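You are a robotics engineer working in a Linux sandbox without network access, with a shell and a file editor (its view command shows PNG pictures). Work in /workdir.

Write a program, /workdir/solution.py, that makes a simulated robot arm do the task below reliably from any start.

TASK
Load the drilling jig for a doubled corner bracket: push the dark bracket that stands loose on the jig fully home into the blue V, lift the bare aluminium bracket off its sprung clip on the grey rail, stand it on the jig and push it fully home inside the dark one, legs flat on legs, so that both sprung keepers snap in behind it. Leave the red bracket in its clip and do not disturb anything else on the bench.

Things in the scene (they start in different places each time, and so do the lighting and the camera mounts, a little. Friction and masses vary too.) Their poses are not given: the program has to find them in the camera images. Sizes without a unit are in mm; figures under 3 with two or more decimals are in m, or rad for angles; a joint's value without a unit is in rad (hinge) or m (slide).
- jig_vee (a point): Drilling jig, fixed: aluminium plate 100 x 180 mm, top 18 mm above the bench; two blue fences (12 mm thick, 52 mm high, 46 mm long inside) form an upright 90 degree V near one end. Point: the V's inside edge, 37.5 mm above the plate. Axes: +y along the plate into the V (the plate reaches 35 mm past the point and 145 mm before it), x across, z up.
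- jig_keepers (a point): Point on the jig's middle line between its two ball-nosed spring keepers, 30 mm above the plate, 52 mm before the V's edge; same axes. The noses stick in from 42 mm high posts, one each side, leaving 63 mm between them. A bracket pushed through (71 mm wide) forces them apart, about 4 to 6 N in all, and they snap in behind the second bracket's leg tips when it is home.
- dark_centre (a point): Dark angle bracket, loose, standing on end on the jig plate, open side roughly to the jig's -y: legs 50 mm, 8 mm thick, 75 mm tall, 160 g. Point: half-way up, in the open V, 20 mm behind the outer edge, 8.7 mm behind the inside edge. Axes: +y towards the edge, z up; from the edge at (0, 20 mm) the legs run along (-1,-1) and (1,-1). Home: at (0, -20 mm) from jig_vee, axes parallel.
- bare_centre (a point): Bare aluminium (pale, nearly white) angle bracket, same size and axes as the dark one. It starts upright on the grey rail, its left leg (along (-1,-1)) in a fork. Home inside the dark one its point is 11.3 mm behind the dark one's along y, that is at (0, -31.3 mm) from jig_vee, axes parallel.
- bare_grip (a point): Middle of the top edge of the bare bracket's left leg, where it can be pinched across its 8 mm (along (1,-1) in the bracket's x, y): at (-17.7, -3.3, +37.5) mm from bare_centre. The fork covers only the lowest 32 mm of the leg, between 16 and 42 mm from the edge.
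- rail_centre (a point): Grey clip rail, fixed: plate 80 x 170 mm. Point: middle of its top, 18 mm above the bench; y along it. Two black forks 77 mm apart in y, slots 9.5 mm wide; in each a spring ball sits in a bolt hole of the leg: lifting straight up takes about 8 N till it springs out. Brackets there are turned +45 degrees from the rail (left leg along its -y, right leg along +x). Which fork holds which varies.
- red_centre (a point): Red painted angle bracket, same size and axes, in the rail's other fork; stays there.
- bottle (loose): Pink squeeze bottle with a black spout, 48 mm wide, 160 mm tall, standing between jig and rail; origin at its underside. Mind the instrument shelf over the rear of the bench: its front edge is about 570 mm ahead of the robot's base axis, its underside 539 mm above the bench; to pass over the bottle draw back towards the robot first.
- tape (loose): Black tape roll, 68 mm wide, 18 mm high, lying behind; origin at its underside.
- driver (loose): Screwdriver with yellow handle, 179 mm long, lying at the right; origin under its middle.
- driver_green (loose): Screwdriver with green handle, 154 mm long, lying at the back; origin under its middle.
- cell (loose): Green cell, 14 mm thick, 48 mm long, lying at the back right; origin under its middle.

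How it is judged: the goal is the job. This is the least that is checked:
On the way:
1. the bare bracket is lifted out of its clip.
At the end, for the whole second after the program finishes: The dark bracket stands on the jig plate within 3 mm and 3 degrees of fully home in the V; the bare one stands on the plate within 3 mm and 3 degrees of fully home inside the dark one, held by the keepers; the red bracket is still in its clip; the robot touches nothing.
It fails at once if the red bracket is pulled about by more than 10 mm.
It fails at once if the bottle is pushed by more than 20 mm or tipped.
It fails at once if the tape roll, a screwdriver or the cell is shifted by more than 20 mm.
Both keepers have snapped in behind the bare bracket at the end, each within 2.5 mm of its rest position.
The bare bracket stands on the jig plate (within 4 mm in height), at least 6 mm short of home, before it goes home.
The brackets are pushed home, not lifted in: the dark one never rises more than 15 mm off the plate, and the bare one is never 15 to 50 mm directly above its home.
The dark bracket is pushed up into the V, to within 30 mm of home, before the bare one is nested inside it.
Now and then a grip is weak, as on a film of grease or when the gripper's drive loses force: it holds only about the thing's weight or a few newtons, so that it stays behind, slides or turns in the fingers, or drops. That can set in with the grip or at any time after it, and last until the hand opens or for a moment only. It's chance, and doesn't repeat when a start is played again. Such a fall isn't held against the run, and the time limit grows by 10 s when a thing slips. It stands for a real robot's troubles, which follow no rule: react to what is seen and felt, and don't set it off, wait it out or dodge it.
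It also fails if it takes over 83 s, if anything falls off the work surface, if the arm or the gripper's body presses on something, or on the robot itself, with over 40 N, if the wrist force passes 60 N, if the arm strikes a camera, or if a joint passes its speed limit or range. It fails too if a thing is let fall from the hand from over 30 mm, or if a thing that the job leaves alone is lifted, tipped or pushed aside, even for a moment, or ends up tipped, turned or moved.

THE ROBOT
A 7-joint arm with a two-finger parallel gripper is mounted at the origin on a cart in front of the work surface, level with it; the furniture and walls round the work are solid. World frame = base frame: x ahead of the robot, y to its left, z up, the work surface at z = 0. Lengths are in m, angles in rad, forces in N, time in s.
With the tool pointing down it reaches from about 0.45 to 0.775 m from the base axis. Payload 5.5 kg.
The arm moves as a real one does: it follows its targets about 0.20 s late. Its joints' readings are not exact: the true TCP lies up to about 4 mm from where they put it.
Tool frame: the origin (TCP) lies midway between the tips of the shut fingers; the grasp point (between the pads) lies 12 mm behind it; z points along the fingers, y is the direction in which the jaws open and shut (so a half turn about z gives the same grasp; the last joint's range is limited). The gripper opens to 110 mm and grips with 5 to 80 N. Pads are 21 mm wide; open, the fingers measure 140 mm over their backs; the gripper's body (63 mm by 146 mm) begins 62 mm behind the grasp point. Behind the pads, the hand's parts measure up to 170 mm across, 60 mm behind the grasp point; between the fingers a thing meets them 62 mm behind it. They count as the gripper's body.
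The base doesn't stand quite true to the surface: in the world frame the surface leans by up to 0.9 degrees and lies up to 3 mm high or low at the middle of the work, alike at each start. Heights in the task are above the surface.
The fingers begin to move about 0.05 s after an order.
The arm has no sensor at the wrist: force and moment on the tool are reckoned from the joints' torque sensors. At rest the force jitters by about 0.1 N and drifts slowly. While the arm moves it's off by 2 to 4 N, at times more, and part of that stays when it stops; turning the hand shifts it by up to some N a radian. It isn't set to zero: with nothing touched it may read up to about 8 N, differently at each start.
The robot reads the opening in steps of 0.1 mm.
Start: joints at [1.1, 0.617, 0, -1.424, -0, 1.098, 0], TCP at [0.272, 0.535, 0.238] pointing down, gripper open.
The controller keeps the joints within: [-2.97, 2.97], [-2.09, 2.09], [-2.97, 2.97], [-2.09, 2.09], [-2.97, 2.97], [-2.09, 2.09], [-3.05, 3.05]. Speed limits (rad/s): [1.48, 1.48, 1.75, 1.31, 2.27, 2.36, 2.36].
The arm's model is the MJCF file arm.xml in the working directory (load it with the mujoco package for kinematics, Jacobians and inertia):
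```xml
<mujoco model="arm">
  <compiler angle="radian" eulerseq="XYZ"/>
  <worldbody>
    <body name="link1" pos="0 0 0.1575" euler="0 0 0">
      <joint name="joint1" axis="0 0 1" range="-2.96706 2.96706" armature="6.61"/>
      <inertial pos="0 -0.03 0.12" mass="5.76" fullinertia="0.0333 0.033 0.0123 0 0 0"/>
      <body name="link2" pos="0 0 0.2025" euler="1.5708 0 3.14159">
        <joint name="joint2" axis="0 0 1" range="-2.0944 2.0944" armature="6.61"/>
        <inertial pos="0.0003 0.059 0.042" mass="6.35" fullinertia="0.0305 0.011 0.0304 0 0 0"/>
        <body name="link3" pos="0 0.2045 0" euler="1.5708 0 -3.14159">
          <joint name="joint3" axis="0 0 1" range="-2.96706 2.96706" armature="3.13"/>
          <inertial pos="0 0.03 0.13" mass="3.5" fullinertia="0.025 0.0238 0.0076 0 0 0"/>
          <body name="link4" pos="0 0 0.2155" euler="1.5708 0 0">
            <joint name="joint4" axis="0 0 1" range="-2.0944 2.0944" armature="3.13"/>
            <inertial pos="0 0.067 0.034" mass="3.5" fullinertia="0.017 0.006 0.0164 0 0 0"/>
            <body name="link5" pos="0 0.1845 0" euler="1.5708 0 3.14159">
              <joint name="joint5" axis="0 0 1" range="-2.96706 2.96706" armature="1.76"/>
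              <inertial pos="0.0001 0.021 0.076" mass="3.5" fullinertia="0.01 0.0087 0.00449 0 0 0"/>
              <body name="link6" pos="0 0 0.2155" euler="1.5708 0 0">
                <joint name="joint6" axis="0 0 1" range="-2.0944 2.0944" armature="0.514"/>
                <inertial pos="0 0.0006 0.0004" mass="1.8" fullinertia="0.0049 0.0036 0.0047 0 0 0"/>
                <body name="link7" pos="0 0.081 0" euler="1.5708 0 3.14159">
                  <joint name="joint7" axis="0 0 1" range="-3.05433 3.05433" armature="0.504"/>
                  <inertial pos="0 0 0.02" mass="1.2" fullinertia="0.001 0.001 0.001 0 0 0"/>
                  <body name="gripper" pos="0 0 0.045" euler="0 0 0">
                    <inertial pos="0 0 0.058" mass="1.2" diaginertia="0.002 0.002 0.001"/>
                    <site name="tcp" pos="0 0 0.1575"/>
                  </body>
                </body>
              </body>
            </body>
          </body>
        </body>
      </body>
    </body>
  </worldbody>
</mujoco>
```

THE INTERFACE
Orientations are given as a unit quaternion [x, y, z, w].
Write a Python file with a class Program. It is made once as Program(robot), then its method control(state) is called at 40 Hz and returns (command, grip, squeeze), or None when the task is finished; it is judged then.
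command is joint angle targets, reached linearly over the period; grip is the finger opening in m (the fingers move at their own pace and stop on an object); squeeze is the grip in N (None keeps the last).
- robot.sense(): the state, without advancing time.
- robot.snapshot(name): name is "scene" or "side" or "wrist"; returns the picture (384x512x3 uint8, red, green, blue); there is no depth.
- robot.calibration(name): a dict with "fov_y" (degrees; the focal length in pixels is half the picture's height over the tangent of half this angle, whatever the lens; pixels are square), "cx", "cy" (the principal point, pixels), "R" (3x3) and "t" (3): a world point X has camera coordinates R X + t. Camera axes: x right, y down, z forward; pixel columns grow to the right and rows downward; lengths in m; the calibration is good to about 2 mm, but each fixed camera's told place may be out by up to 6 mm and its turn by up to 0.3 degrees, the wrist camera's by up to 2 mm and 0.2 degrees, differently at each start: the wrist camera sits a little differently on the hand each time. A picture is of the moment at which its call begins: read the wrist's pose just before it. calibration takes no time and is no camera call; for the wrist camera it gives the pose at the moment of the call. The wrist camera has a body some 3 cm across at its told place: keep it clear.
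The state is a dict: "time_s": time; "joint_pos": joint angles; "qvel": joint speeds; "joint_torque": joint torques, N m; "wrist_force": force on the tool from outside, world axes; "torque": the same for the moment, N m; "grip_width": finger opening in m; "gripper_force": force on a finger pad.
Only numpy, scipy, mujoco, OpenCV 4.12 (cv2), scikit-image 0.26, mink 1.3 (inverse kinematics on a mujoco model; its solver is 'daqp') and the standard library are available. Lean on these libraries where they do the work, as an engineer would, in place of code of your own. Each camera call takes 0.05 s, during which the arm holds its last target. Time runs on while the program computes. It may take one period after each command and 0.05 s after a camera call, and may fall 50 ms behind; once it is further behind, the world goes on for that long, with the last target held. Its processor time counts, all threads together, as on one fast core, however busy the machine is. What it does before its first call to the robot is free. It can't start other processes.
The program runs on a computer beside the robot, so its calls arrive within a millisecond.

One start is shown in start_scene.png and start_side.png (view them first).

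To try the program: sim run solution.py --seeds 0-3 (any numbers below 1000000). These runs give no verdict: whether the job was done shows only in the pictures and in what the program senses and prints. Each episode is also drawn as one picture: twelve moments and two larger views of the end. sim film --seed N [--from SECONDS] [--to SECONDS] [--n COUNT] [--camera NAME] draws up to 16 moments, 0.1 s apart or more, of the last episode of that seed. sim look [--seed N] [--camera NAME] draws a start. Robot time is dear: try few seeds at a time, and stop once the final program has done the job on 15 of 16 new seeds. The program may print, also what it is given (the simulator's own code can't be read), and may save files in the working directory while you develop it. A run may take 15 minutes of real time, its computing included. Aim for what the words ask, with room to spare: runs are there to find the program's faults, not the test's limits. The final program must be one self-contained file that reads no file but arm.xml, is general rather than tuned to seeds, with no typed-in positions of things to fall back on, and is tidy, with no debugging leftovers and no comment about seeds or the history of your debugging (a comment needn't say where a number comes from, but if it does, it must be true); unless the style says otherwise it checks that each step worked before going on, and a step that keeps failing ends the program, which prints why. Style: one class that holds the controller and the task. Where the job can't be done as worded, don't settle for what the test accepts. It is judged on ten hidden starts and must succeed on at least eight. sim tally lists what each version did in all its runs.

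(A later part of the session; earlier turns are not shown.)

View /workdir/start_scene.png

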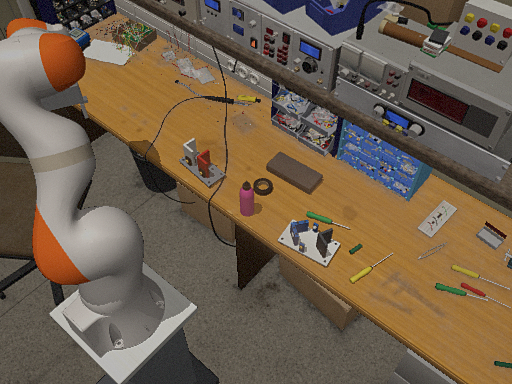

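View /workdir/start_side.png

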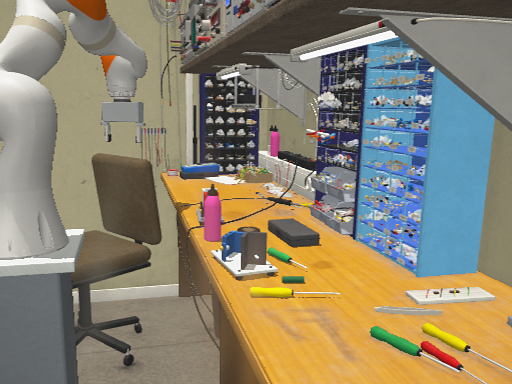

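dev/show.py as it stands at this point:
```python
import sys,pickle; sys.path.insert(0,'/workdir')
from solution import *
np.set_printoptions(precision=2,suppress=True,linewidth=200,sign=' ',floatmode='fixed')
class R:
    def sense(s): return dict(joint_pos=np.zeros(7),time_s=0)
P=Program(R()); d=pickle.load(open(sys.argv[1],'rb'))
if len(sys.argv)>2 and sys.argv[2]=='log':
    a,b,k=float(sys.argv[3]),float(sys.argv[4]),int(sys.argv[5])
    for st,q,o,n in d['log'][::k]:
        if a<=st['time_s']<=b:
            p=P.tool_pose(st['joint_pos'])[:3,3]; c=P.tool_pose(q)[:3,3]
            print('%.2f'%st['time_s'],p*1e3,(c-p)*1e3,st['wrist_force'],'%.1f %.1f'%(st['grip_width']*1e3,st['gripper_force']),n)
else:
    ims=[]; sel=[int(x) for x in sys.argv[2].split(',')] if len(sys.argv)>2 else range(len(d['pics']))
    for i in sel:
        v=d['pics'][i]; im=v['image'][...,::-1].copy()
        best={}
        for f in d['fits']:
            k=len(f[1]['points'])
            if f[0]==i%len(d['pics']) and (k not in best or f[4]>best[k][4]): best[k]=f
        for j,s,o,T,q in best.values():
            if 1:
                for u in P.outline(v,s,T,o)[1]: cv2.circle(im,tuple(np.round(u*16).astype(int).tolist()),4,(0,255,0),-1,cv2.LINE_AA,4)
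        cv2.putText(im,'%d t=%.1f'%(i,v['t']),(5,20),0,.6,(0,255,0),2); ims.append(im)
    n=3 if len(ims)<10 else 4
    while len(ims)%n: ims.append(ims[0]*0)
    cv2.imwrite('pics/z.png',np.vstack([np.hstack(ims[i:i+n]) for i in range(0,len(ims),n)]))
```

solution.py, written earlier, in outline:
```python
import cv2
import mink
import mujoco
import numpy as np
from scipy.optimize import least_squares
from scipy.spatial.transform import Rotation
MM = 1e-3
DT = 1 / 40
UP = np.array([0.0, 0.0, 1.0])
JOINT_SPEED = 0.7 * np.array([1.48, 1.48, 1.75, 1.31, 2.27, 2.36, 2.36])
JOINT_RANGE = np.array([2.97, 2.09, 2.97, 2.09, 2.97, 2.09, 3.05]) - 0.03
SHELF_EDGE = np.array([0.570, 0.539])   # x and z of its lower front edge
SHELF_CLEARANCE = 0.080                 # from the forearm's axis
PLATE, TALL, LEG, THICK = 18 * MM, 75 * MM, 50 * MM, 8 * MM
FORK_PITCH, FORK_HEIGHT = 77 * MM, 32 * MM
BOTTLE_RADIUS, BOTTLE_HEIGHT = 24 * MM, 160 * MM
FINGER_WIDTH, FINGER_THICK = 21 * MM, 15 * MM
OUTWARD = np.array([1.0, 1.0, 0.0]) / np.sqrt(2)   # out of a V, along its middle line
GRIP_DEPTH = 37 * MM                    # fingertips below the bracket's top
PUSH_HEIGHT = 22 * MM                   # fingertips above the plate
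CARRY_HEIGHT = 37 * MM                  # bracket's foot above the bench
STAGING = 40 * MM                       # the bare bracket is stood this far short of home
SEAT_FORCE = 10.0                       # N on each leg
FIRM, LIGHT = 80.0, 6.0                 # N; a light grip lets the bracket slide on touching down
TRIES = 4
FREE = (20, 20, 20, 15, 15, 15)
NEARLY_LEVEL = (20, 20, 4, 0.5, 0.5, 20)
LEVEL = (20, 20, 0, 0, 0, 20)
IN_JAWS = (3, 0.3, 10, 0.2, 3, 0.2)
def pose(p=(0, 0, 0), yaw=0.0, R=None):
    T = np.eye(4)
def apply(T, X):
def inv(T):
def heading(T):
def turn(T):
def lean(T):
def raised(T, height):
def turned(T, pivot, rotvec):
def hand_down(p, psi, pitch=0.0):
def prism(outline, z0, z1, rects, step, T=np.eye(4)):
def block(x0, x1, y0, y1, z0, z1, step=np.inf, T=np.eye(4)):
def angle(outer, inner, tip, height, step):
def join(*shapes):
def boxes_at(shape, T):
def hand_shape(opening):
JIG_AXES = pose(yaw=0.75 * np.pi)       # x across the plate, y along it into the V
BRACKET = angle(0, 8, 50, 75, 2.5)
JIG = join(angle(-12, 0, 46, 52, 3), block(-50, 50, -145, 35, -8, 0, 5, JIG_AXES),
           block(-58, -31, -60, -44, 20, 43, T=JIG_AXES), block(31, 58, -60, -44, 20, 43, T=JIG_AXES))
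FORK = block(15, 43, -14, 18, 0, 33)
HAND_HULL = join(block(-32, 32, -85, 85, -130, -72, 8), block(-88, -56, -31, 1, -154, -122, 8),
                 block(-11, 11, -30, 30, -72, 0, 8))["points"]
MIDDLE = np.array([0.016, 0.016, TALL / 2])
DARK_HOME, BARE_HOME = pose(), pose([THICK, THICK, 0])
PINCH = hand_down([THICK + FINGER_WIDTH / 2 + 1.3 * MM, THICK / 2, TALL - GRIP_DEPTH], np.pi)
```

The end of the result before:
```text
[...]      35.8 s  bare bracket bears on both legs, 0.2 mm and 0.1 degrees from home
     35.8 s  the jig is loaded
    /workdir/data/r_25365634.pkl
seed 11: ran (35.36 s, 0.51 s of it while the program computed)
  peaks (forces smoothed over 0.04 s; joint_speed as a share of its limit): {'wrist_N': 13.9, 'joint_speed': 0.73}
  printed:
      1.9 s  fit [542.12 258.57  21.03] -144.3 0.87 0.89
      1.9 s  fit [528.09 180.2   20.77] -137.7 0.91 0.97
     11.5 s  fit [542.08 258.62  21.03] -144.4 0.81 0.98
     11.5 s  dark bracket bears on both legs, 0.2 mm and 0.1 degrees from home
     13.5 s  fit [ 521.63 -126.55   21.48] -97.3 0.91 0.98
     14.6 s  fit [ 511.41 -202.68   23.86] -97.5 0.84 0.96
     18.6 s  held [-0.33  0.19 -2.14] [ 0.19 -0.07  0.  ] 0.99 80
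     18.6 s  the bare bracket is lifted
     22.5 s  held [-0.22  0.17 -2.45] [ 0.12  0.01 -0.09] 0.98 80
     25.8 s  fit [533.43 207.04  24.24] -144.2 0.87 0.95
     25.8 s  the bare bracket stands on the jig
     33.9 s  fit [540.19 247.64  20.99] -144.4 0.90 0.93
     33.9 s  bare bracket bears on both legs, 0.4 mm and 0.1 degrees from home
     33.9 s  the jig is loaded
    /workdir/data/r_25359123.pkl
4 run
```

```bash
cd /workdir; python dev/show.py data/r_25365634.pkl log 17.5 20.4 2;python dev/show.py data/r_25365634.pkl log 24 26.2 3; python dev/show.py data/r_25365634.pkl log 30 34.5 3
cat > dev/ends.py <<'E'
import sys,pickle,cv2,numpy as np; sys.path.insert(0,'/workdir')
from solution import *
ims=[]
for f in sys.argv[1:]:
    d=pickle.load(open(f,'rb')); v=[v for v in d['pics'] if v['cam']=='wrist'][-1]; J=d['attrs']['jig']
    c=Program.project(v,apply(J,[.025,.025,.04])); k=4 if len(sys.argv)<8 else 2.5
    ims.append(cv2.resize(cv2.getRectSubPix(v['image'],(170,190),tuple(c.tolist())),None,fx=k,fy=k,interpolation=cv2.INTER_CUBIC)[...,::-1])
n=2 if len(ims)<5 else 4
while len(ims)%n: ims.append(ims[0]*0)
cv2.imwrite('pics/z.png',np.vstack([np.hstack(ims[i:i+n]) for i in range(0,len(ims),n)]))
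E
python dev/ends.py data/r_253*
```

View /workdir/pics/z.png

```text
17.52 [ 532.28  141.69  100.33] [ -0.50  -0.02 -16.38] [-0.60  0.98  0.34] 28.0 0.0 transfer/pick/move/glide
17.57 [ 532.19  141.69   96.78] [ -0.51  -0.03 -16.83] [-1.14  1.16  0.13] 28.0 0.0 transfer/pick/move/glide
17.62 [ 532.09  141.70   93.06] [ -0.51  -0.02 -17.11] [-1.12  1.11  0.06] 28.0 0.0 transfer/pick/move/glide
17.67 [ 531.99  141.71   89.24] [ -0.55   0.22 -17.22] [-1.32  0.98  0.37] 28.0 0.0 transfer/pick/move/glide
17.72 [ 531.89  141.70   85.35] [ -0.68   1.12 -17.11] [-0.74  1.54  0.45] 28.0 0.0 transfer/pick/move/glide
17.77 [ 531.79  141.74   81.43] [ -0.85   2.48 -16.55] [-1.33  1.13  1.33] 28.0 0.0 transfer/pick/move/glide
17.82 [ 531.65  141.97   77.53] [ -0.93   3.31 -14.80] [-2.09  1.16  0.08] 28.0 0.0 transfer/pick/move/glide
17.87 [ 531.47  142.48   73.75] [ -0.81   3.14 -11.73] [-1.66  0.86 -0.61] 28.0 0.0 transfer/pick/move/glide
17.92 [ 531.24  143.22   70.33] [-0.59  2.43 -8.35] [-2.05  1.04 -1.08] 28.0 0.0 transfer/pick/settle
17.97 [ 531.02  143.96   67.56] [-0.37  1.69 -5.58] [-1.46  1.77 -0.76] 28.0 0.0 transfer/pick/settle
18.02 [ 530.85  144.54   65.57] [-0.20  1.11 -3.59] [-1.11  1.61 -0.28] 28.0 0.0 transfer/pick/settle
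18.07 [ 530.76  144.94   64.24] [-0.11  0.71 -2.26] [-0.68  1.05 -0.57] 28.0 0.0 transfer/pick/settle
18.12 [ 530.71  145.20   63.39] [-0.06  0.45 -1.41] [-1.11  1.24 -0.43] 28.0 0.0 transfer/pick/settle
18.17 [ 530.68  145.37   62.85] [-0.03  0.28 -0.87] [-1.23  1.28 -0.39] 28.0 0.0 transfer/pick/settle
18.22 [ 530.67  145.47   62.52] [-0.02  0.18 -0.54] [-1.14  1.29 -0.18] 28.0 0.0 transfer/pick/settle
18.27 [ 530.66  145.54   62.31] [-0.01  0.11 -0.33] [-1.17  1.18 -0.06] 28.0 0.0 transfer/pick/settle
18.32 [ 530.66  145.58   62.18] [-0.01  0.07 -0.20] [-1.17  1.14 -0.08] 28.0 0.0 transfer/pick/settle
18.37 [ 530.65  145.61   62.11] [-0.00  0.04 -0.12] [-1.20  1.20 -0.15] 28.0 0.0 transfer/pick/settle
18.42 [ 530.65  145.62   62.06] [-0.00  0.02 -0.08] [-1.11  1.10 -0.12] 18.9 0.0 transfer/pick/settle
18.47 [ 530.70  145.64   62.05] [-0.05  0.01 -0.07] [-0.79 -3.41 21.04] 7.8 79.8 transfer/pick/settle
18.52 [ 531.25  145.67   62.47] [-0.60 -0.02 -0.49] [-1.33 -0.23 17.05] 7.8 79.5 transfer/pick/settle
18.57 [ 531.27  145.70   62.51] [-0.62 -0.05 -0.53] [-1.36 -0.32 15.65] 7.8 79.5 transfer/pick/settle
18.62 [ 531.26  145.70   62.50] [-0.61 -0.05 -0.48] [-1.33 -0.35 15.74] 7.8 79.5 transfer/pick/glide
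18.67 [ 531.26  145.70   62.50] [-0.61 -0.05  0.23] [-1.40 -0.37 15.76] 7.8 79.5 transfer/pick/glide
18.72 [ 531.25  145.69   62.52] [-0.59 -0.04  2.34] [-1.20 -0.21 15.14] 7.8 79.5 transfer/pick/glide
18.77 [ 531.27  145.71   62.64] [-0.60 -0.06  5.46] [ 1.40  1.13  9.00] 7.6 79.5 transfer/pick/glide
18.82 [ 531.34  145.76   63.09] [-0.67 -0.10  8.52] [ 6.61  2.74 -5.16] 7.6 79.7 transfer/pick/glide
18.87 [ 531.32  145.75   64.18] [-0.65 -0.09 10.93] [  7.54   2.57 -10.39] 7.6 79.7 transfer/pick/glide
18.92 [ 531.32  145.74   66.04] [-0.65 -0.09 12.57] [ 6.93  2.34 -7.74] 7.6 79.7 transfer/pick/glide
18.97 [ 531.33  145.75   68.53] [-0.66 -0.09 13.57] [ 6.61  2.31 -6.06] 7.6 79.7 transfer/pick/glide
19.02 [ 531.33  145.75   71.40] [-0.66 -0.10 14.21] [ 5.79  1.79 -5.47] 7.6 79.8 transfer/pick/glide
19.07 [ 531.32  145.75   74.49] [-0.64 -0.10 14.61] [ 6.00  0.87 -5.93] 7.6 79.8 transfer/pick/glide
19.12 [ 531.30  145.76   77.74] [-0.63 -0.10 14.87] [ 5.38  1.24 -4.44] 7.6 79.8 transfer/pick/glide
19.17 [ 531.26  145.75   81.08] [-0.59 -0.09 15.02] [ 5.50  1.44 -5.11] 7.6 79.8 transfer/pick/glide
19.22 [ 531.25  145.74   84.48] [-0.58 -0.09 15.00] [ 5.74  1.57 -5.41] 7.6 79.8 transfer/pick/glide
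19.27 [ 531.23  145.74   87.91] [-0.57 -0.09 14.10] [ 5.64  1.55 -6.09] 7.6 79.8 transfer/pick/glide
19.32 [ 531.21  145.74   91.34] [-0.56 -0.09 11.79] [ 5.23  1.41 -5.64] 7.6 79.8 transfer/pick/glide
19.37 [ 531.13  145.73   94.58] [-0.48 -0.08  8.71] [-0.72  0.98 -4.06] 7.6 79.8 transfer/pick/glide
19.42 [ 530.77  145.67   97.26] [-0.12 -0.02  6.03] [-0.52  1.17 -4.22] 7.6 79.9 transfer/pick/settle
19.47 [ 530.71  145.66   99.33] [-0.06 -0.01  3.97] [-0.43  0.99 -3.18] 7.6 79.9 transfer/pick/settle
19.52 [ 530.69  145.66  100.75] [-0.04 -0.01  2.54] [-0.52  0.71 -3.37] 7.6 79.9 transfer/pick/settle
19.57 [ 530.67  145.65  101.68] [-0.02 -0.00  1.61] [-0.59  0.69 -3.62] 7.6 79.9 transfer/pick/settle
19.62 [ 530.65  145.65  102.27] [ 0.00  0.00  1.02] [-0.73  0.86 -3.48] 7.6 79.9 transfer/pick/settle
19.77 [ 530.60  145.63  103.02] [ 0.26  0.02  0.28] [-0.71  0.95 -3.69] 7.6 79.9 transfer/carry/glide
19.82 [ 530.60  145.63  103.10] [ 1.65  0.02  0.24] [-0.70  0.94 -3.74] 7.6 79.9 transfer/carry/glide
19.88 [ 530.65  145.62  103.15] [ 5.23  0.05  0.29] [-0.86  0.81 -3.80] 7.6 79.9 transfer/carry/glide
19.98 [ 531.94  145.64  103.24] [ 6.94  0.06  0.24] [-1.41  1.61 -3.97] 7.9 34.7 transfer/carry/settle
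20.02 [ 533.47  145.66  103.29] [ 5.41  0.04  0.19] [-3.04  1.62 -4.33] 7.9 34.1 transfer/carry/settle
20.07 [ 535.64  145.67  103.37] [ 3.29  0.02  0.11] [-0.45  1.05 -3.40] 7.9 34.1 transfer/carry/glide
20.24 [ 538.21  145.67  103.40] [ 1.35  0.03  0.11] [-1.61  1.35 -4.08] 7.9 34.1 transfer/carry/glide
20.29 [ 538.45  145.67  103.40] [ 3.48  0.03  0.20] [-1.64  1.18 -3.67] 7.9 34.1 transfer/carry/glide
20.34 [ 538.74  145.68  103.41] [ 15.13   0.05   0.59] [-2.01  1.10 -4.10] 7.9 34.1 transfer/carry/glide
24.07 [ 533.79 -219.70   77.08] [-2.38  3.70  0.04] [-1.24 -1.86 -3.59] 7.9 34.1 transfer/carry/settle
24.14 [ 532.55 -217.80   77.07] [-1.15  1.81  0.04] [-1.26 -2.51 -3.88] 7.9 34.1 transfer/carry/settle
24.22 [ 531.96 -216.87   77.08] [-0.56  0.88  0.03] [-1.00 -2.01 -3.97] 7.9 34.1 transfer/carry/settle
24.34 [ 531.51 -216.23   77.05] [-0.11  0.24  0.06] [-0.62 -2.27 -3.81] 8.0 6.0 transfer/set_down/settle
24.42 [ 531.42 -216.10   77.05] [-0.02  0.10 -0.13] [-0.51 -2.19 -3.82] 8.0 6.0 transfer/set_down/glide
24.49 [ 531.38 -216.03   77.04] [ 0.01  0.01 -1.96] [-0.51 -2.26 -3.63] 8.0 6.0 transfer/set_down/glide
24.57 [ 531.38 -216.01   76.77] [-0.01 -0.05 -4.65] [-0.39 -2.32 -3.42] 8.0 6.0 transfer/set_down/glide
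24.64 [ 531.39 -216.02   75.69] [-0.04 -0.07 -6.57] [-0.43 -2.36 -2.69] 8.0 6.0 transfer/set_down/glide
24.72 [ 531.37 -216.04   73.76] [-0.04 -0.09 -7.65] [-0.44 -1.53 -2.26] 8.0 6.0 transfer/set_down/glide
24.79 [ 531.34 -216.06   71.31] [-0.02 -0.09 -8.19] [-0.88 -1.57 -1.97] 8.0 6.0 transfer/set_down/glide
24.87 [ 531.31 -216.08   68.58] [ 0.00 -0.07 -8.38] [-1.61 -1.46 -2.28] 8.0 6.0 transfer/set_down/glide
24.94 [ 531.29 -216.10   65.72] [ 0.02 -0.04 -7.17] [-2.33 -1.16 -2.72] 8.0 6.0 transfer/set_down/glide
25.02 [ 531.26 -216.11   62.94] [ 0.05 -0.04 -4.56] [-2.28 -1.32 -3.44] 8.0 6.0 transfer/set_down/settle
25.09 [ 531.22 -216.11   60.84] [ 0.08 -0.04 -2.46] [-4.10 -2.31  3.88] 8.0 6.0 transfer/set_down/settle
25.17 [ 531.30 -216.17   59.77] [ 0.00  0.02 -1.38] [-3.47 -0.39  4.70] 8.0 6.0 transfer/set_down/settle
25.24 [ 531.33 -216.15   59.15] [-0.03 -0.00 -0.76] [-3.41 -0.29  5.09] 8.0 6.0 transfer/set_down/settle
25.32 [ 531.33 -216.15   58.75] [-0.02  0.00 -0.36] [-2.40 -0.81 -0.98] 14.7 0.0 transfer/set_down/settle
25.39 [ 531.30 -216.14   58.54] [ 0.00 -0.00 -0.15] [-2.28 -0.75 -0.87] 18.9 0.0 transfer/set_down/settle
25.47 [ 531.30 -216.15   58.46] [ 0.00 -0.00 -0.07] [-2.22 -0.94 -0.99] 19.8 0.0 transfer/set_down/settle
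25.54 [ 531.30 -216.15   58.42] [ 0.00 -0.00  0.22] [-2.25 -0.99 -0.94] 20.0 0.0 transfer/set_down/rise/move/glide
25.62 [ 531.30 -216.14   58.42] [ 0.04 -0.02  3.58] [-2.25 -0.99 -1.05] 20.0 0.0 transfer/set_down/rise/move/glide
25.69 [ 531.27 -216.13   58.84] [ 0.14 -0.06 12.86] [-2.08 -1.23 -1.65] 20.0 0.0 transfer/set_down/rise/move/glide
25.77 [ 531.21 -216.10   61.22] [ 0.22 -0.09 24.63] [-2.34 -1.59 -3.05] 20.0 0.0 transfer/set_down/rise/move/glide
25.84 [ 531.22 -216.11   67.31] [ 0.16 -0.07 31.78] [-2.44 -1.59 -4.07] 20.0 0.0 transfer/set_down/rise/move/glide
25.92 [ 531.37 -216.17   77.00] [-0.05  0.02 29.74] [-2.48 -1.28 -4.02] 20.0 0.0 transfer/set_down/rise/move/glide
25.99 [ 531.55 -216.25   87.89] [-0.25  0.10 20.79] [-1.82 -1.68 -0.84] 20.0 0.0 transfer/set_down/rise/move/glide
26.07 [ 531.64 -216.29   96.91] [-0.33  0.14 11.83] [-1.28 -0.67 -0.13] 20.0 0.0 transfer/set_down/rise/settle
26.14 [ 531.59 -216.27  102.64] [-0.29  0.12  6.10] [-1.80 -0.71 -1.12] 20.0 0.0 transfer/set_down/rise/settle
30.02 [ 547.47 -232.31   41.17] [ 0.01 -0.00 -0.26] [-1.74 -1.56 -0.63] 0.4 0.0 seat/push/settle
30.09 [ 547.48 -232.31   41.03] [-0.04  0.57 -0.13] [-1.74 -1.50 -0.48] 0.4 0.0 seat/push/glide
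30.17 [ 547.48 -232.27   40.97] [-0.27  2.95 -0.07] [-1.79 -1.77 -0.40] 0.4 0.0 seat/push/glide
30.24 [ 547.42 -231.80   40.93] [-0.49  5.46 -0.05] [-1.75 -1.79 -0.32] 0.4 0.0 seat/push/glide
30.32 [ 547.30 -230.41   40.91] [-0.64  7.07 -0.04] [-1.50 -1.70 -0.69] 0.4 0.0 seat/push/glide
30.39 [ 547.11 -228.28   40.90] [-0.73  7.92 -0.04] [-1.64 -1.94 -0.91] 0.4 0.2 seat/push/glide
30.47 [ 546.85 -225.74   40.87] [-0.75  8.37 -0.02] [-1.86 -2.66 -0.79] 0.4 0.3 seat/push/glide
30.54 [ 546.62 -222.96   40.86] [-0.80  8.58 -0.03] [-1.42 -2.49 -1.51] 0.4 0.3 seat/push/glide
30.62 [ 546.37 -220.09   40.86] [-0.82  8.69 -0.04] [-0.92 -2.89 -0.98] 0.4 0.4 seat/push/glide
30.69 [ 546.11 -217.16   40.86] [-0.84  8.74 -0.05] [-1.84 -2.31 -0.28] 0.4 0.4 seat/push/glide
30.77 [ 545.84 -214.20   40.85] [-0.84  8.74 -0.05] [-1.24 -2.21 -0.29] 0.4 0.4 seat/push/glide
30.84 [ 545.56 -211.22   40.84] [-0.75  7.68 -0.05] [-0.67 -1.95 -0.43] 0.4 0.4 seat/push/glide
30.92 [ 545.30 -208.34   40.83] [-0.51  5.06 -0.04] [-1.14 -2.05 -0.21] 0.4 0.4 seat/push/glide
30.99 [ 545.12 -206.08   40.84] [-0.37  3.18 -0.05] [-0.78 -0.74 -1.17] 0.4 0.4 seat/push/glide
31.07 [ 544.96 -204.69   40.82] [-0.32  3.15 -0.04] [-1.15 -1.37 -0.71] 0.4 0.4 seat/push/glide
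31.14 [ 544.85 -203.69   40.82] [-0.35  3.64 -0.04] [-1.19 -1.97 -0.74] 0.4 0.4 seat/push/glide
31.22 [ 544.74 -202.57   40.81] [-0.39  4.02 -0.04] [-1.47 -1.45 -0.81] 0.4 0.4 seat/push/glide
31.29 [ 544.63 -201.28   40.80] [-0.41  4.22 -0.04] [-1.49 -1.59 -1.03] 0.4 0.4 seat/push/glide
31.37 [ 544.50 -199.89   40.80] [-0.42  4.32 -0.04] [-2.47 -2.58 -0.91] 0.4 1.0 seat/push/glide
31.44 [ 544.35 -198.57   40.80] [-0.41  4.50 -0.04] [-2.50 -3.88 -0.65] 0.4 1.7 seat/push/glide
31.52 [ 544.24 -197.20   40.80] [-0.43  4.62 -0.05] [-2.68 -4.77 -0.47] 0.4 2.0 seat/push/glide
31.59 [ 544.09 -195.69   40.80] [-0.43  4.61 -0.05] [-2.58 -4.23 -0.28] 0.4 1.5 seat/push/glide
31.67 [ 543.96 -194.13   40.79] [-0.43  4.40 -0.05] [-2.41 -2.76 -0.07] 0.4 1.2 seat/push/glide
31.74 [ 543.82 -192.59   40.78] [-0.32  3.24 -0.05] [-2.54 -2.20 -0.44] 0.4 0.6 seat/push/glide
31.82 [ 543.68 -191.18   40.75] [-0.18  1.84 -0.01] [-2.58 -1.51 -1.48] 0.4 0.0 seat/push/settle
31.89 [ 543.60 -190.28   40.74] [-0.10  0.93 -0.01] [-2.41 -1.68 -1.44] 0.4 0.0 seat/push/settle
31.97 [ 543.55 -189.81   40.74] [-0.06  0.53 -0.00] [-2.10 -1.63 -1.84] 0.4 0.0 seat/push/press
32.04 [ 543.52 -189.57   40.74] [-0.06  0.50 -0.00] [-2.00 -1.61 -1.90] 0.4 0.0 seat/push/press
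32.12 [ 543.50 -189.40   40.74] [-0.06  0.54 -0.00] [-1.92 -1.79 -2.07] 0.4 0.0 seat/push/press
32.19 [ 543.48 -189.23   40.74] [-0.06  0.57 -0.00] [-1.94 -1.50 -2.19] 0.4 0.0 seat/push/press
32.27 [ 543.46 -189.04   40.73] [-0.06  0.59 -0.00] [-1.93 -1.54 -2.31] 0.4 0.0 seat/push/press
32.34 [ 543.44 -188.84   40.73] [-0.07  0.61 -0.00] [-1.94 -1.58 -2.32] 0.4 0.0 seat/push/press
32.42 [ 543.42 -188.63   40.73] [-0.07  0.61 -0.00] [-1.85 -1.57 -2.14] 0.4 0.0 seat/push/press
32.49 [ 543.37 -188.52   40.73] [-0.05  0.68 -0.00] [-2.42 -3.72 -2.21] 0.4 1.0 seat/push/press
32.57 [ 543.32 -188.44   40.74] [-0.03  0.76 -0.01] [-2.94 -5.17 -2.04] 0.4 1.8 seat/push/press
32.64 [ 543.26 -188.36   40.74] [-0.01  0.82 -0.01] [-3.47 -6.60 -1.88] 0.4 2.4 seat/push/press
32.72 [ 543.20 -188.28   40.74] [-0.00  0.86 -0.01] [-3.87 -7.75 -1.87] 0.4 3.0 seat/push/press
32.79 [ 543.14 -188.20   40.74] [ 0.01  0.89 -0.02] [-4.16 -8.89 -1.78] 0.4 3.5 seat/push/press
32.87 [ 543.07 -188.13   40.74] [ 0.02  0.91 -0.02] [-4.19 -9.61 -1.75] 0.4 3.8 seat/push/press
32.94 [ 543.05 -188.08   40.75] [-0.01  0.95 -0.03] [ -3.35 -11.03  -2.55] 0.4 4.8 seat/push/press
33.02 [ 543.04 -188.07   40.76] [-0.04  0.98 -0.04] [ -2.58 -12.14  -3.13] 0.4 5.6 seat/push/press
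33.09 [ 543.03 -188.05   40.77] [-0.06  1.01 -0.05] [ -1.89 -13.11  -3.64] 0.4 6.3 seat/push/press
33.17 [ 543.03 -188.04   40.78] [-0.07  1.03 -0.05] [ -1.35 -13.96  -4.23] 0.4 6.9 seat/push/press
33.24 [ 543.02 -188.03   40.79] [-0.07  1.00 -0.06] [ -1.05 -14.48  -4.55] 0.4 7.4 seat/push/glide
33.32 [ 543.02 -188.02   40.79] [ 0.05 -0.16 -0.06] [ -0.89 -14.66  -4.40] 0.4 7.6 seat/push/glide
33.39 [ 542.98 -188.13   40.79] [ 0.33 -2.65 -0.05] [ -1.59 -12.43  -3.70] 0.4 6.9 seat/push/glide
33.47 [ 542.97 -188.34   40.75] [ 0.44 -3.60 -0.01] [-2.69 -2.49 -2.62] 0.4 0.8 seat/push/glide
33.54 [ 543.16 -189.32   40.73] [ 0.25 -2.66  0.01] [-1.26 -1.73 -1.79] 0.4 0.0 seat/push/settle
33.62 [ 543.28 -190.52   40.74] [ 0.13 -1.46  0.05] [-1.45 -1.52 -1.42] 0.4 0.0 seat/push/rise/move/glide
33.69 [ 543.34 -191.24   40.74] [ 0.09 -0.74  1.87] [-1.29 -1.17 -1.39] 0.4 0.0 seat/push/rise/move/glide
33.77 [ 543.36 -191.61   40.92] [ 0.14 -0.40  9.20] [-1.40 -1.07 -1.85] 0.4 0.0 seat/push/rise/move/glide
33.84 [ 543.31 -191.77   42.42] [ 0.22 -0.25 20.87] [-1.37 -1.54 -3.10] 0.4 0.0 seat/push/rise/move/glide
33.92 [ 543.30 -191.85   47.17] [ 0.24 -0.17 31.07] [-1.73 -1.65 -3.48] 0.4 0.0 seat/push/rise/move/glide
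33.99 [ 543.41 -191.93   55.90] [ 0.13 -0.09 37.21] [-2.73 -1.44 -3.12] 0.4 0.0 seat/push/rise/move/glide
34.07 [ 543.59 -192.01   67.56] [-0.11  0.02 38.05] [-2.01 -2.10 -2.48] 0.4 0.0 seat/push/rise/move/glide
34.14 [ 543.75 -192.08   80.61] [-0.33  0.11 31.57] [-0.88 -2.29 -2.69] 0.4 0.0 seat/push/rise/move/glide
34.22 [ 543.85 -192.13   92.90] [-0.44  0.15 20.65] [-1.73 -0.47 -1.43] 0.4 0.0 seat/push/rise/move/glide
34.29 [ 543.85 -192.13  102.18] [-0.44  0.16 11.41] [-0.14 -1.38 -1.10] 0.4 0.0 seat/push/rise/settle
34.37 [ 543.74 -192.09  107.77] [-0.34  0.12  5.82] [-0.59 -2.00 -1.41] 0.4 0.0 seat/find/inspect/view_of/move/glide
34.44 [ 543.61 -192.05  110.72] [-0.40  0.08  3.13] [-1.35 -1.41 -1.65] 0.4 0.0 seat/find/inspect/view_of/move/glide
```

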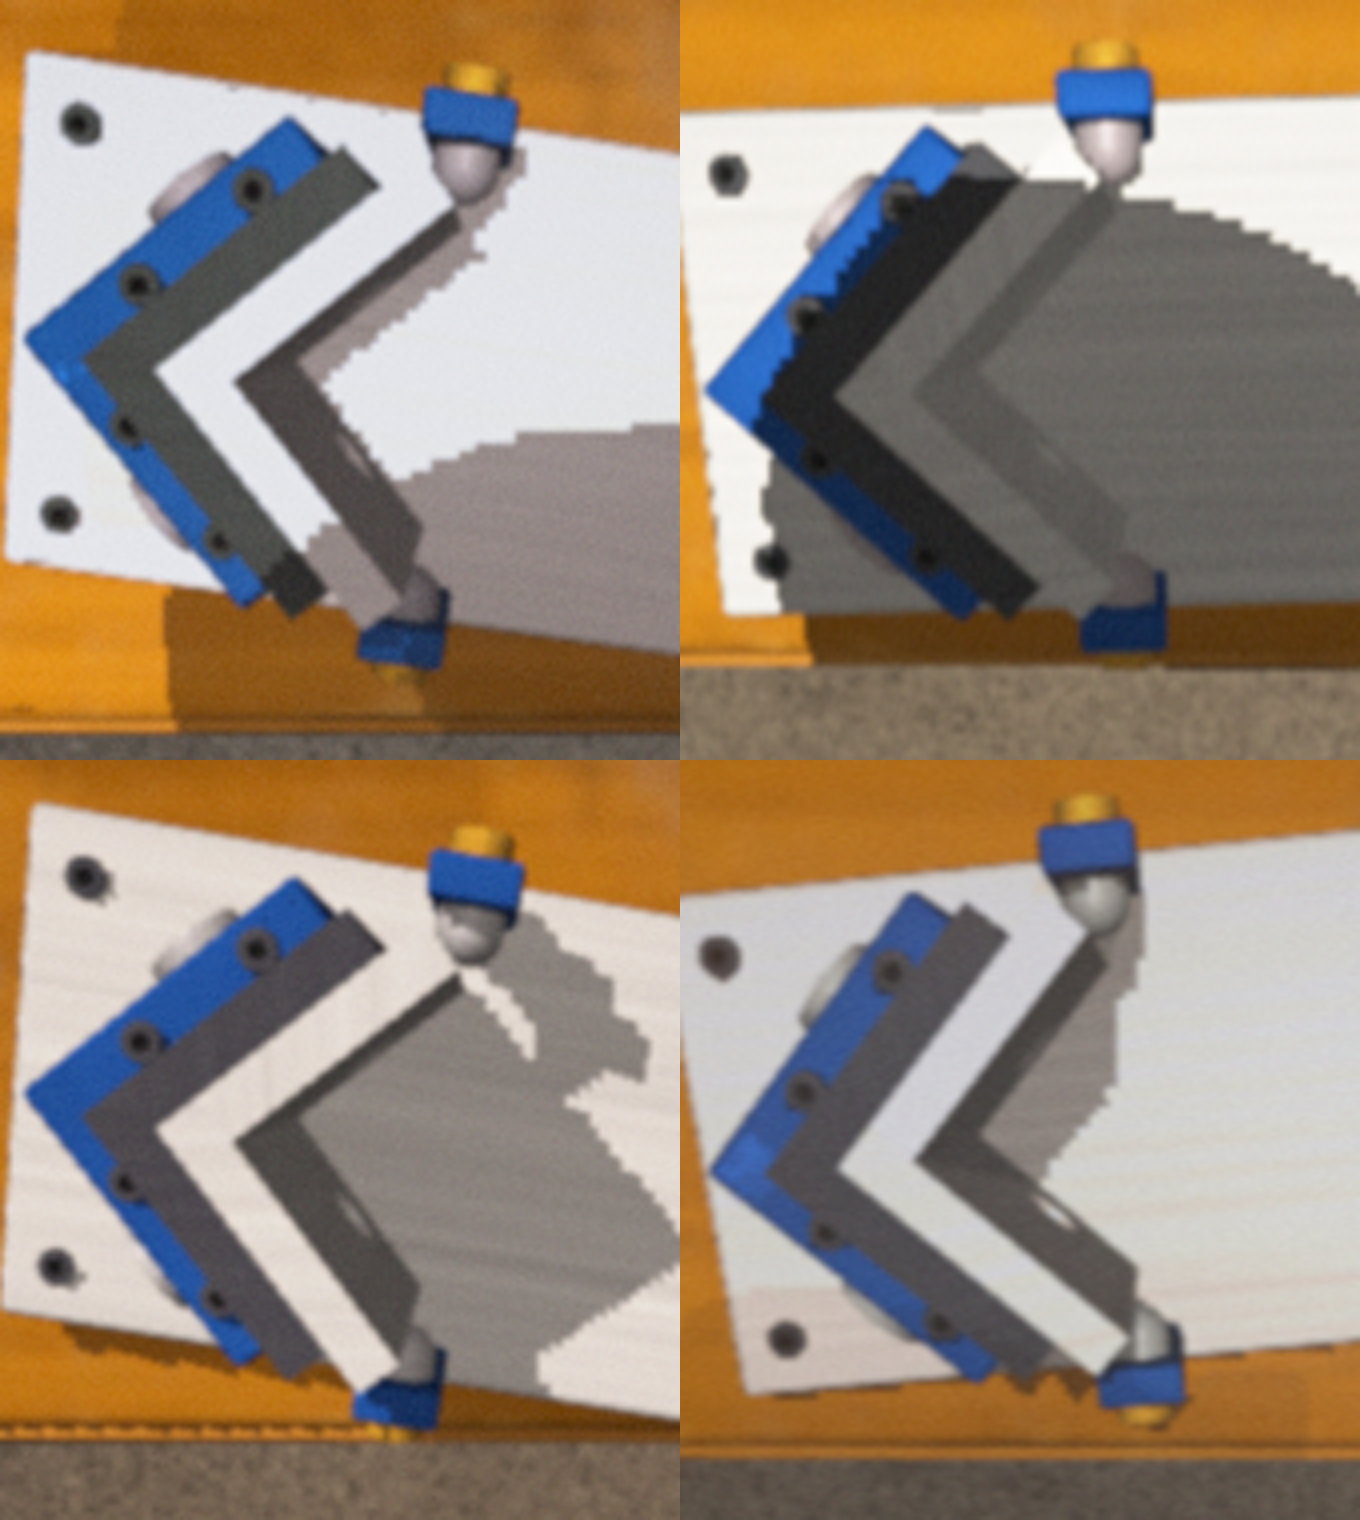

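```bash
cd /workdir; cat > dev/inj.sh <<'E'
# usage: inj.sh seed phase start duration mode
cd /workdir; f=dev_inj_$1_$2_$3.py
cat solution.py dev/wrap.py > $f
cat >> $f <<EOF
_B2=Program
class Program(_B2):
    _t0=None
    def control(s,st):
        r=super().control(st)
        if r is None: return r
        if s._t0 is None and '$2' in s._log[-1][3] and s.opening==0 and 'glide' in s._log[-1][3]: s._t0=st['time_s']
        if s._t0 is not None and $3<=st['time_s']-s._t0<$3+$4:
            return (r[0],0.0086,5) if '$5'=='open' else (r[0],r[1],5)
        return r
EOF
echo "== $*"; sim run $f --seeds $1 | grep -v drawn | awk '/bears/{c++} NR<=2||c>=1'; rm $f
E
sh dev/inj.sh 12 pick 0 0.85 open > o1 & sh dev/inj.sh 13 pick 0 0.62 open > o2 & sh dev/inj.sh 14 carry 1.3 0.25 open > o3 & sh dev/inj.sh 15 carry 2.0 0.25 open > o4 & wait; cat o1 o2 o3 o4
```

```text
== 12 pick 0 0.85 open
seed 12: ran (38.98 s, 0.62 s of it while the program computed)
  peaks (forces smoothed over 0.04 s; joint_speed as a share of its limit): {'wrist_N': 14.42, 'joint_speed': 0.71}
     12.4 s  dark bracket bears on both legs, 0.2 mm and 0.1 degrees from home
     14.8 s  fit [510.74 269.84  22.11] -97.6 0.78 0.96
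     16.0 s  fit [520.39 346.69  27.54] -97.8 0.77 0.82
     20.1 s  held [  0.57   0.09 -12.82] [-0.07 -4.15  0.06] 0.97 80
     20.8 s  held [  0.57   0.11 -12.77] [-0.07 -4.16  0.06] 0.97 80
     20.8 s  the bare bracket is lifted
     26.3 s  held [  0.92  -0.03 -13.75] [-0.12 -4.13  0.13] 0.97 80
     29.7 s  fit [ 535.95 -286.67   21.64] -141.5 0.75 0.86
     29.7 s  the bare bracket stands on the jig
     37.5 s  fit [ 540.5  -247.38   19.22] -141.4 0.88 0.87
     37.5 s  bare bracket bears on both legs, 0.4 mm and 0.1 degrees from home
     37.5 s  the jig is loaded
    /workdir/data/r_25434566.pkl
1 run
== 13 pick 0 0.62 open
seed 13: ran (45.94 s, 0.62 s of it while the program computed)
  peaks (forces smoothed over 0.04 s; joint_speed as a share of its limit): {'wrist_N': 12.42, 'joint_speed': 0.73}
     12.5 s  dark bracket bears on both legs, 0.1 mm and 0.0 degrees from home
     14.6 s  fit [521.75 256.78  23.36] -99.9 0.84 0.95
     15.9 s  fit [535.85 331.99  25.58] -99.7 0.71 0.93
     19.9 s  held [ -1.17   0.49 -28.76] [ 0.25  0.37 -0.13] 0.97 80
     19.9 s  the bare bracket slides in the fingers; putting it back
     23.6 s  fit [536.43 330.72  24.82] -99.5 0.83 0.96
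     27.6 s  held [-1.31  0.11 -0.6 ] [ 0.05  0.14 -0.03] 0.94 80
     27.6 s  the bare bracket is lifted
     32.5 s  held [-1.52 -0.04 -0.89] [-0.03  0.51  0.08] 0.77 80
     35.9 s  fit [ 532.23 -195.36   22.36] -139.8 0.71 0.84
     35.9 s  the bare bracket stands on the jig
     44.5 s  fit [ 535.69 -154.52   19.53] -139.9 0.83 0.95
     44.5 s  bare bracket bears on both legs, 0.3 mm and 0.0 degrees from home
     44.5 s  the jig is loaded
    /workdir/data/r_25438250.pkl
1 run
== 14 carry 1.3 0.25 open
seed 14: ran (22.56 s, 0.61 s of it while the program computed)
  peaks (forces smoothed over 0.04 s; joint_speed as a share of its limit): {'wrist_N': 16.08, 'joint_speed': 0.7}
     12.2 s  dark bracket bears on both legs, 0.3 mm and 0.1 degrees from home
     14.3 s  fit [520.34 177.09  22.27] -86.0 0.57 0.96
     15.5 s  fit [516.41 253.69  23.82] -86.0 0.74 0.87
     19.7 s  held [-0.71  0.38 -0.68] [0.23 0.33 0.01] 0.97 80
     19.7 s  the bare bracket is lifted
     20.4 s  held [ 0.73  0.06 -3.27] [-0.06 -1.45  0.04] 0.95 80
     20.4 s  halted; the bare bracket hangs 3 mm low in the fingers
     21.1 s  held [ -1.85   0.6  -29.76] [ 0.2  -1.47 -0.64] 0.96 0
     21.1 s  halted; the bare bracket hangs 30 mm low in the fingers
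    Stopped at 21.1 s: the next move would bring the arm too close to the shelf
    /workdir/data/r_25422892.pkl
1 run
== 15 carry 2.0 0.25 open
seed 15: ran (46.44 s, 3.97 s of it while the program computed)
  peaks (forces smoothed over 0.04 s; joint_speed as a share of its limit): {'wrist_N': 15.24, 'joint_speed': 0.73}
     11.1 s  dark bracket bears on both legs, 0.3 mm and 0.0 degrees from home
     13.3 s  fit [ 521.92 -228.78   21.12] -93.1 0.89 0.97
     14.4 s  fit [ 517.04 -305.67   22.73] -93.3 0.85 0.95
     18.4 s  held [ 0.29  0.06 -1.77] [-0.02 -0.24 -0.07] 0.97 80
     18.4 s  the bare bracket is lifted
     20.6 s  held [  4.46  -0.19 -26.64] [-0.02 -3.59  0.17] 0.76 0
     20.6 s  halted; the bare bracket hangs 27 mm low in the fingers
     20.8 s  the bare bracket fell from the fingers
     24.0 s  found [ 619.64 -165.54   41.13] 3.5 0.4 176 0.97
     30.8 s  held [-0.85 -0.03  0.37] [-0.18 -0.08 -0.04] 0.99 80
     30.8 s  the bare bracket is lifted
     33.7 s  held [-0.69 -0.01  0.1 ] [-0.14 -0.11 -0.01] 0.98 80
     37.0 s  fit [541.25 255.94  23.48] -144.0 0.70 0.83
     37.0 s  the bare bracket stands on the jig
     45.0 s  fit [547.79 295.56  20.71] -144.1 0.90 0.94
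     45.0 s  bare bracket bears on both legs, 0.1 mm and 0.0 degrees from home
     45.0 s  the jig is loaded
    /workdir/data/r_25448992.pkl
1 run
```

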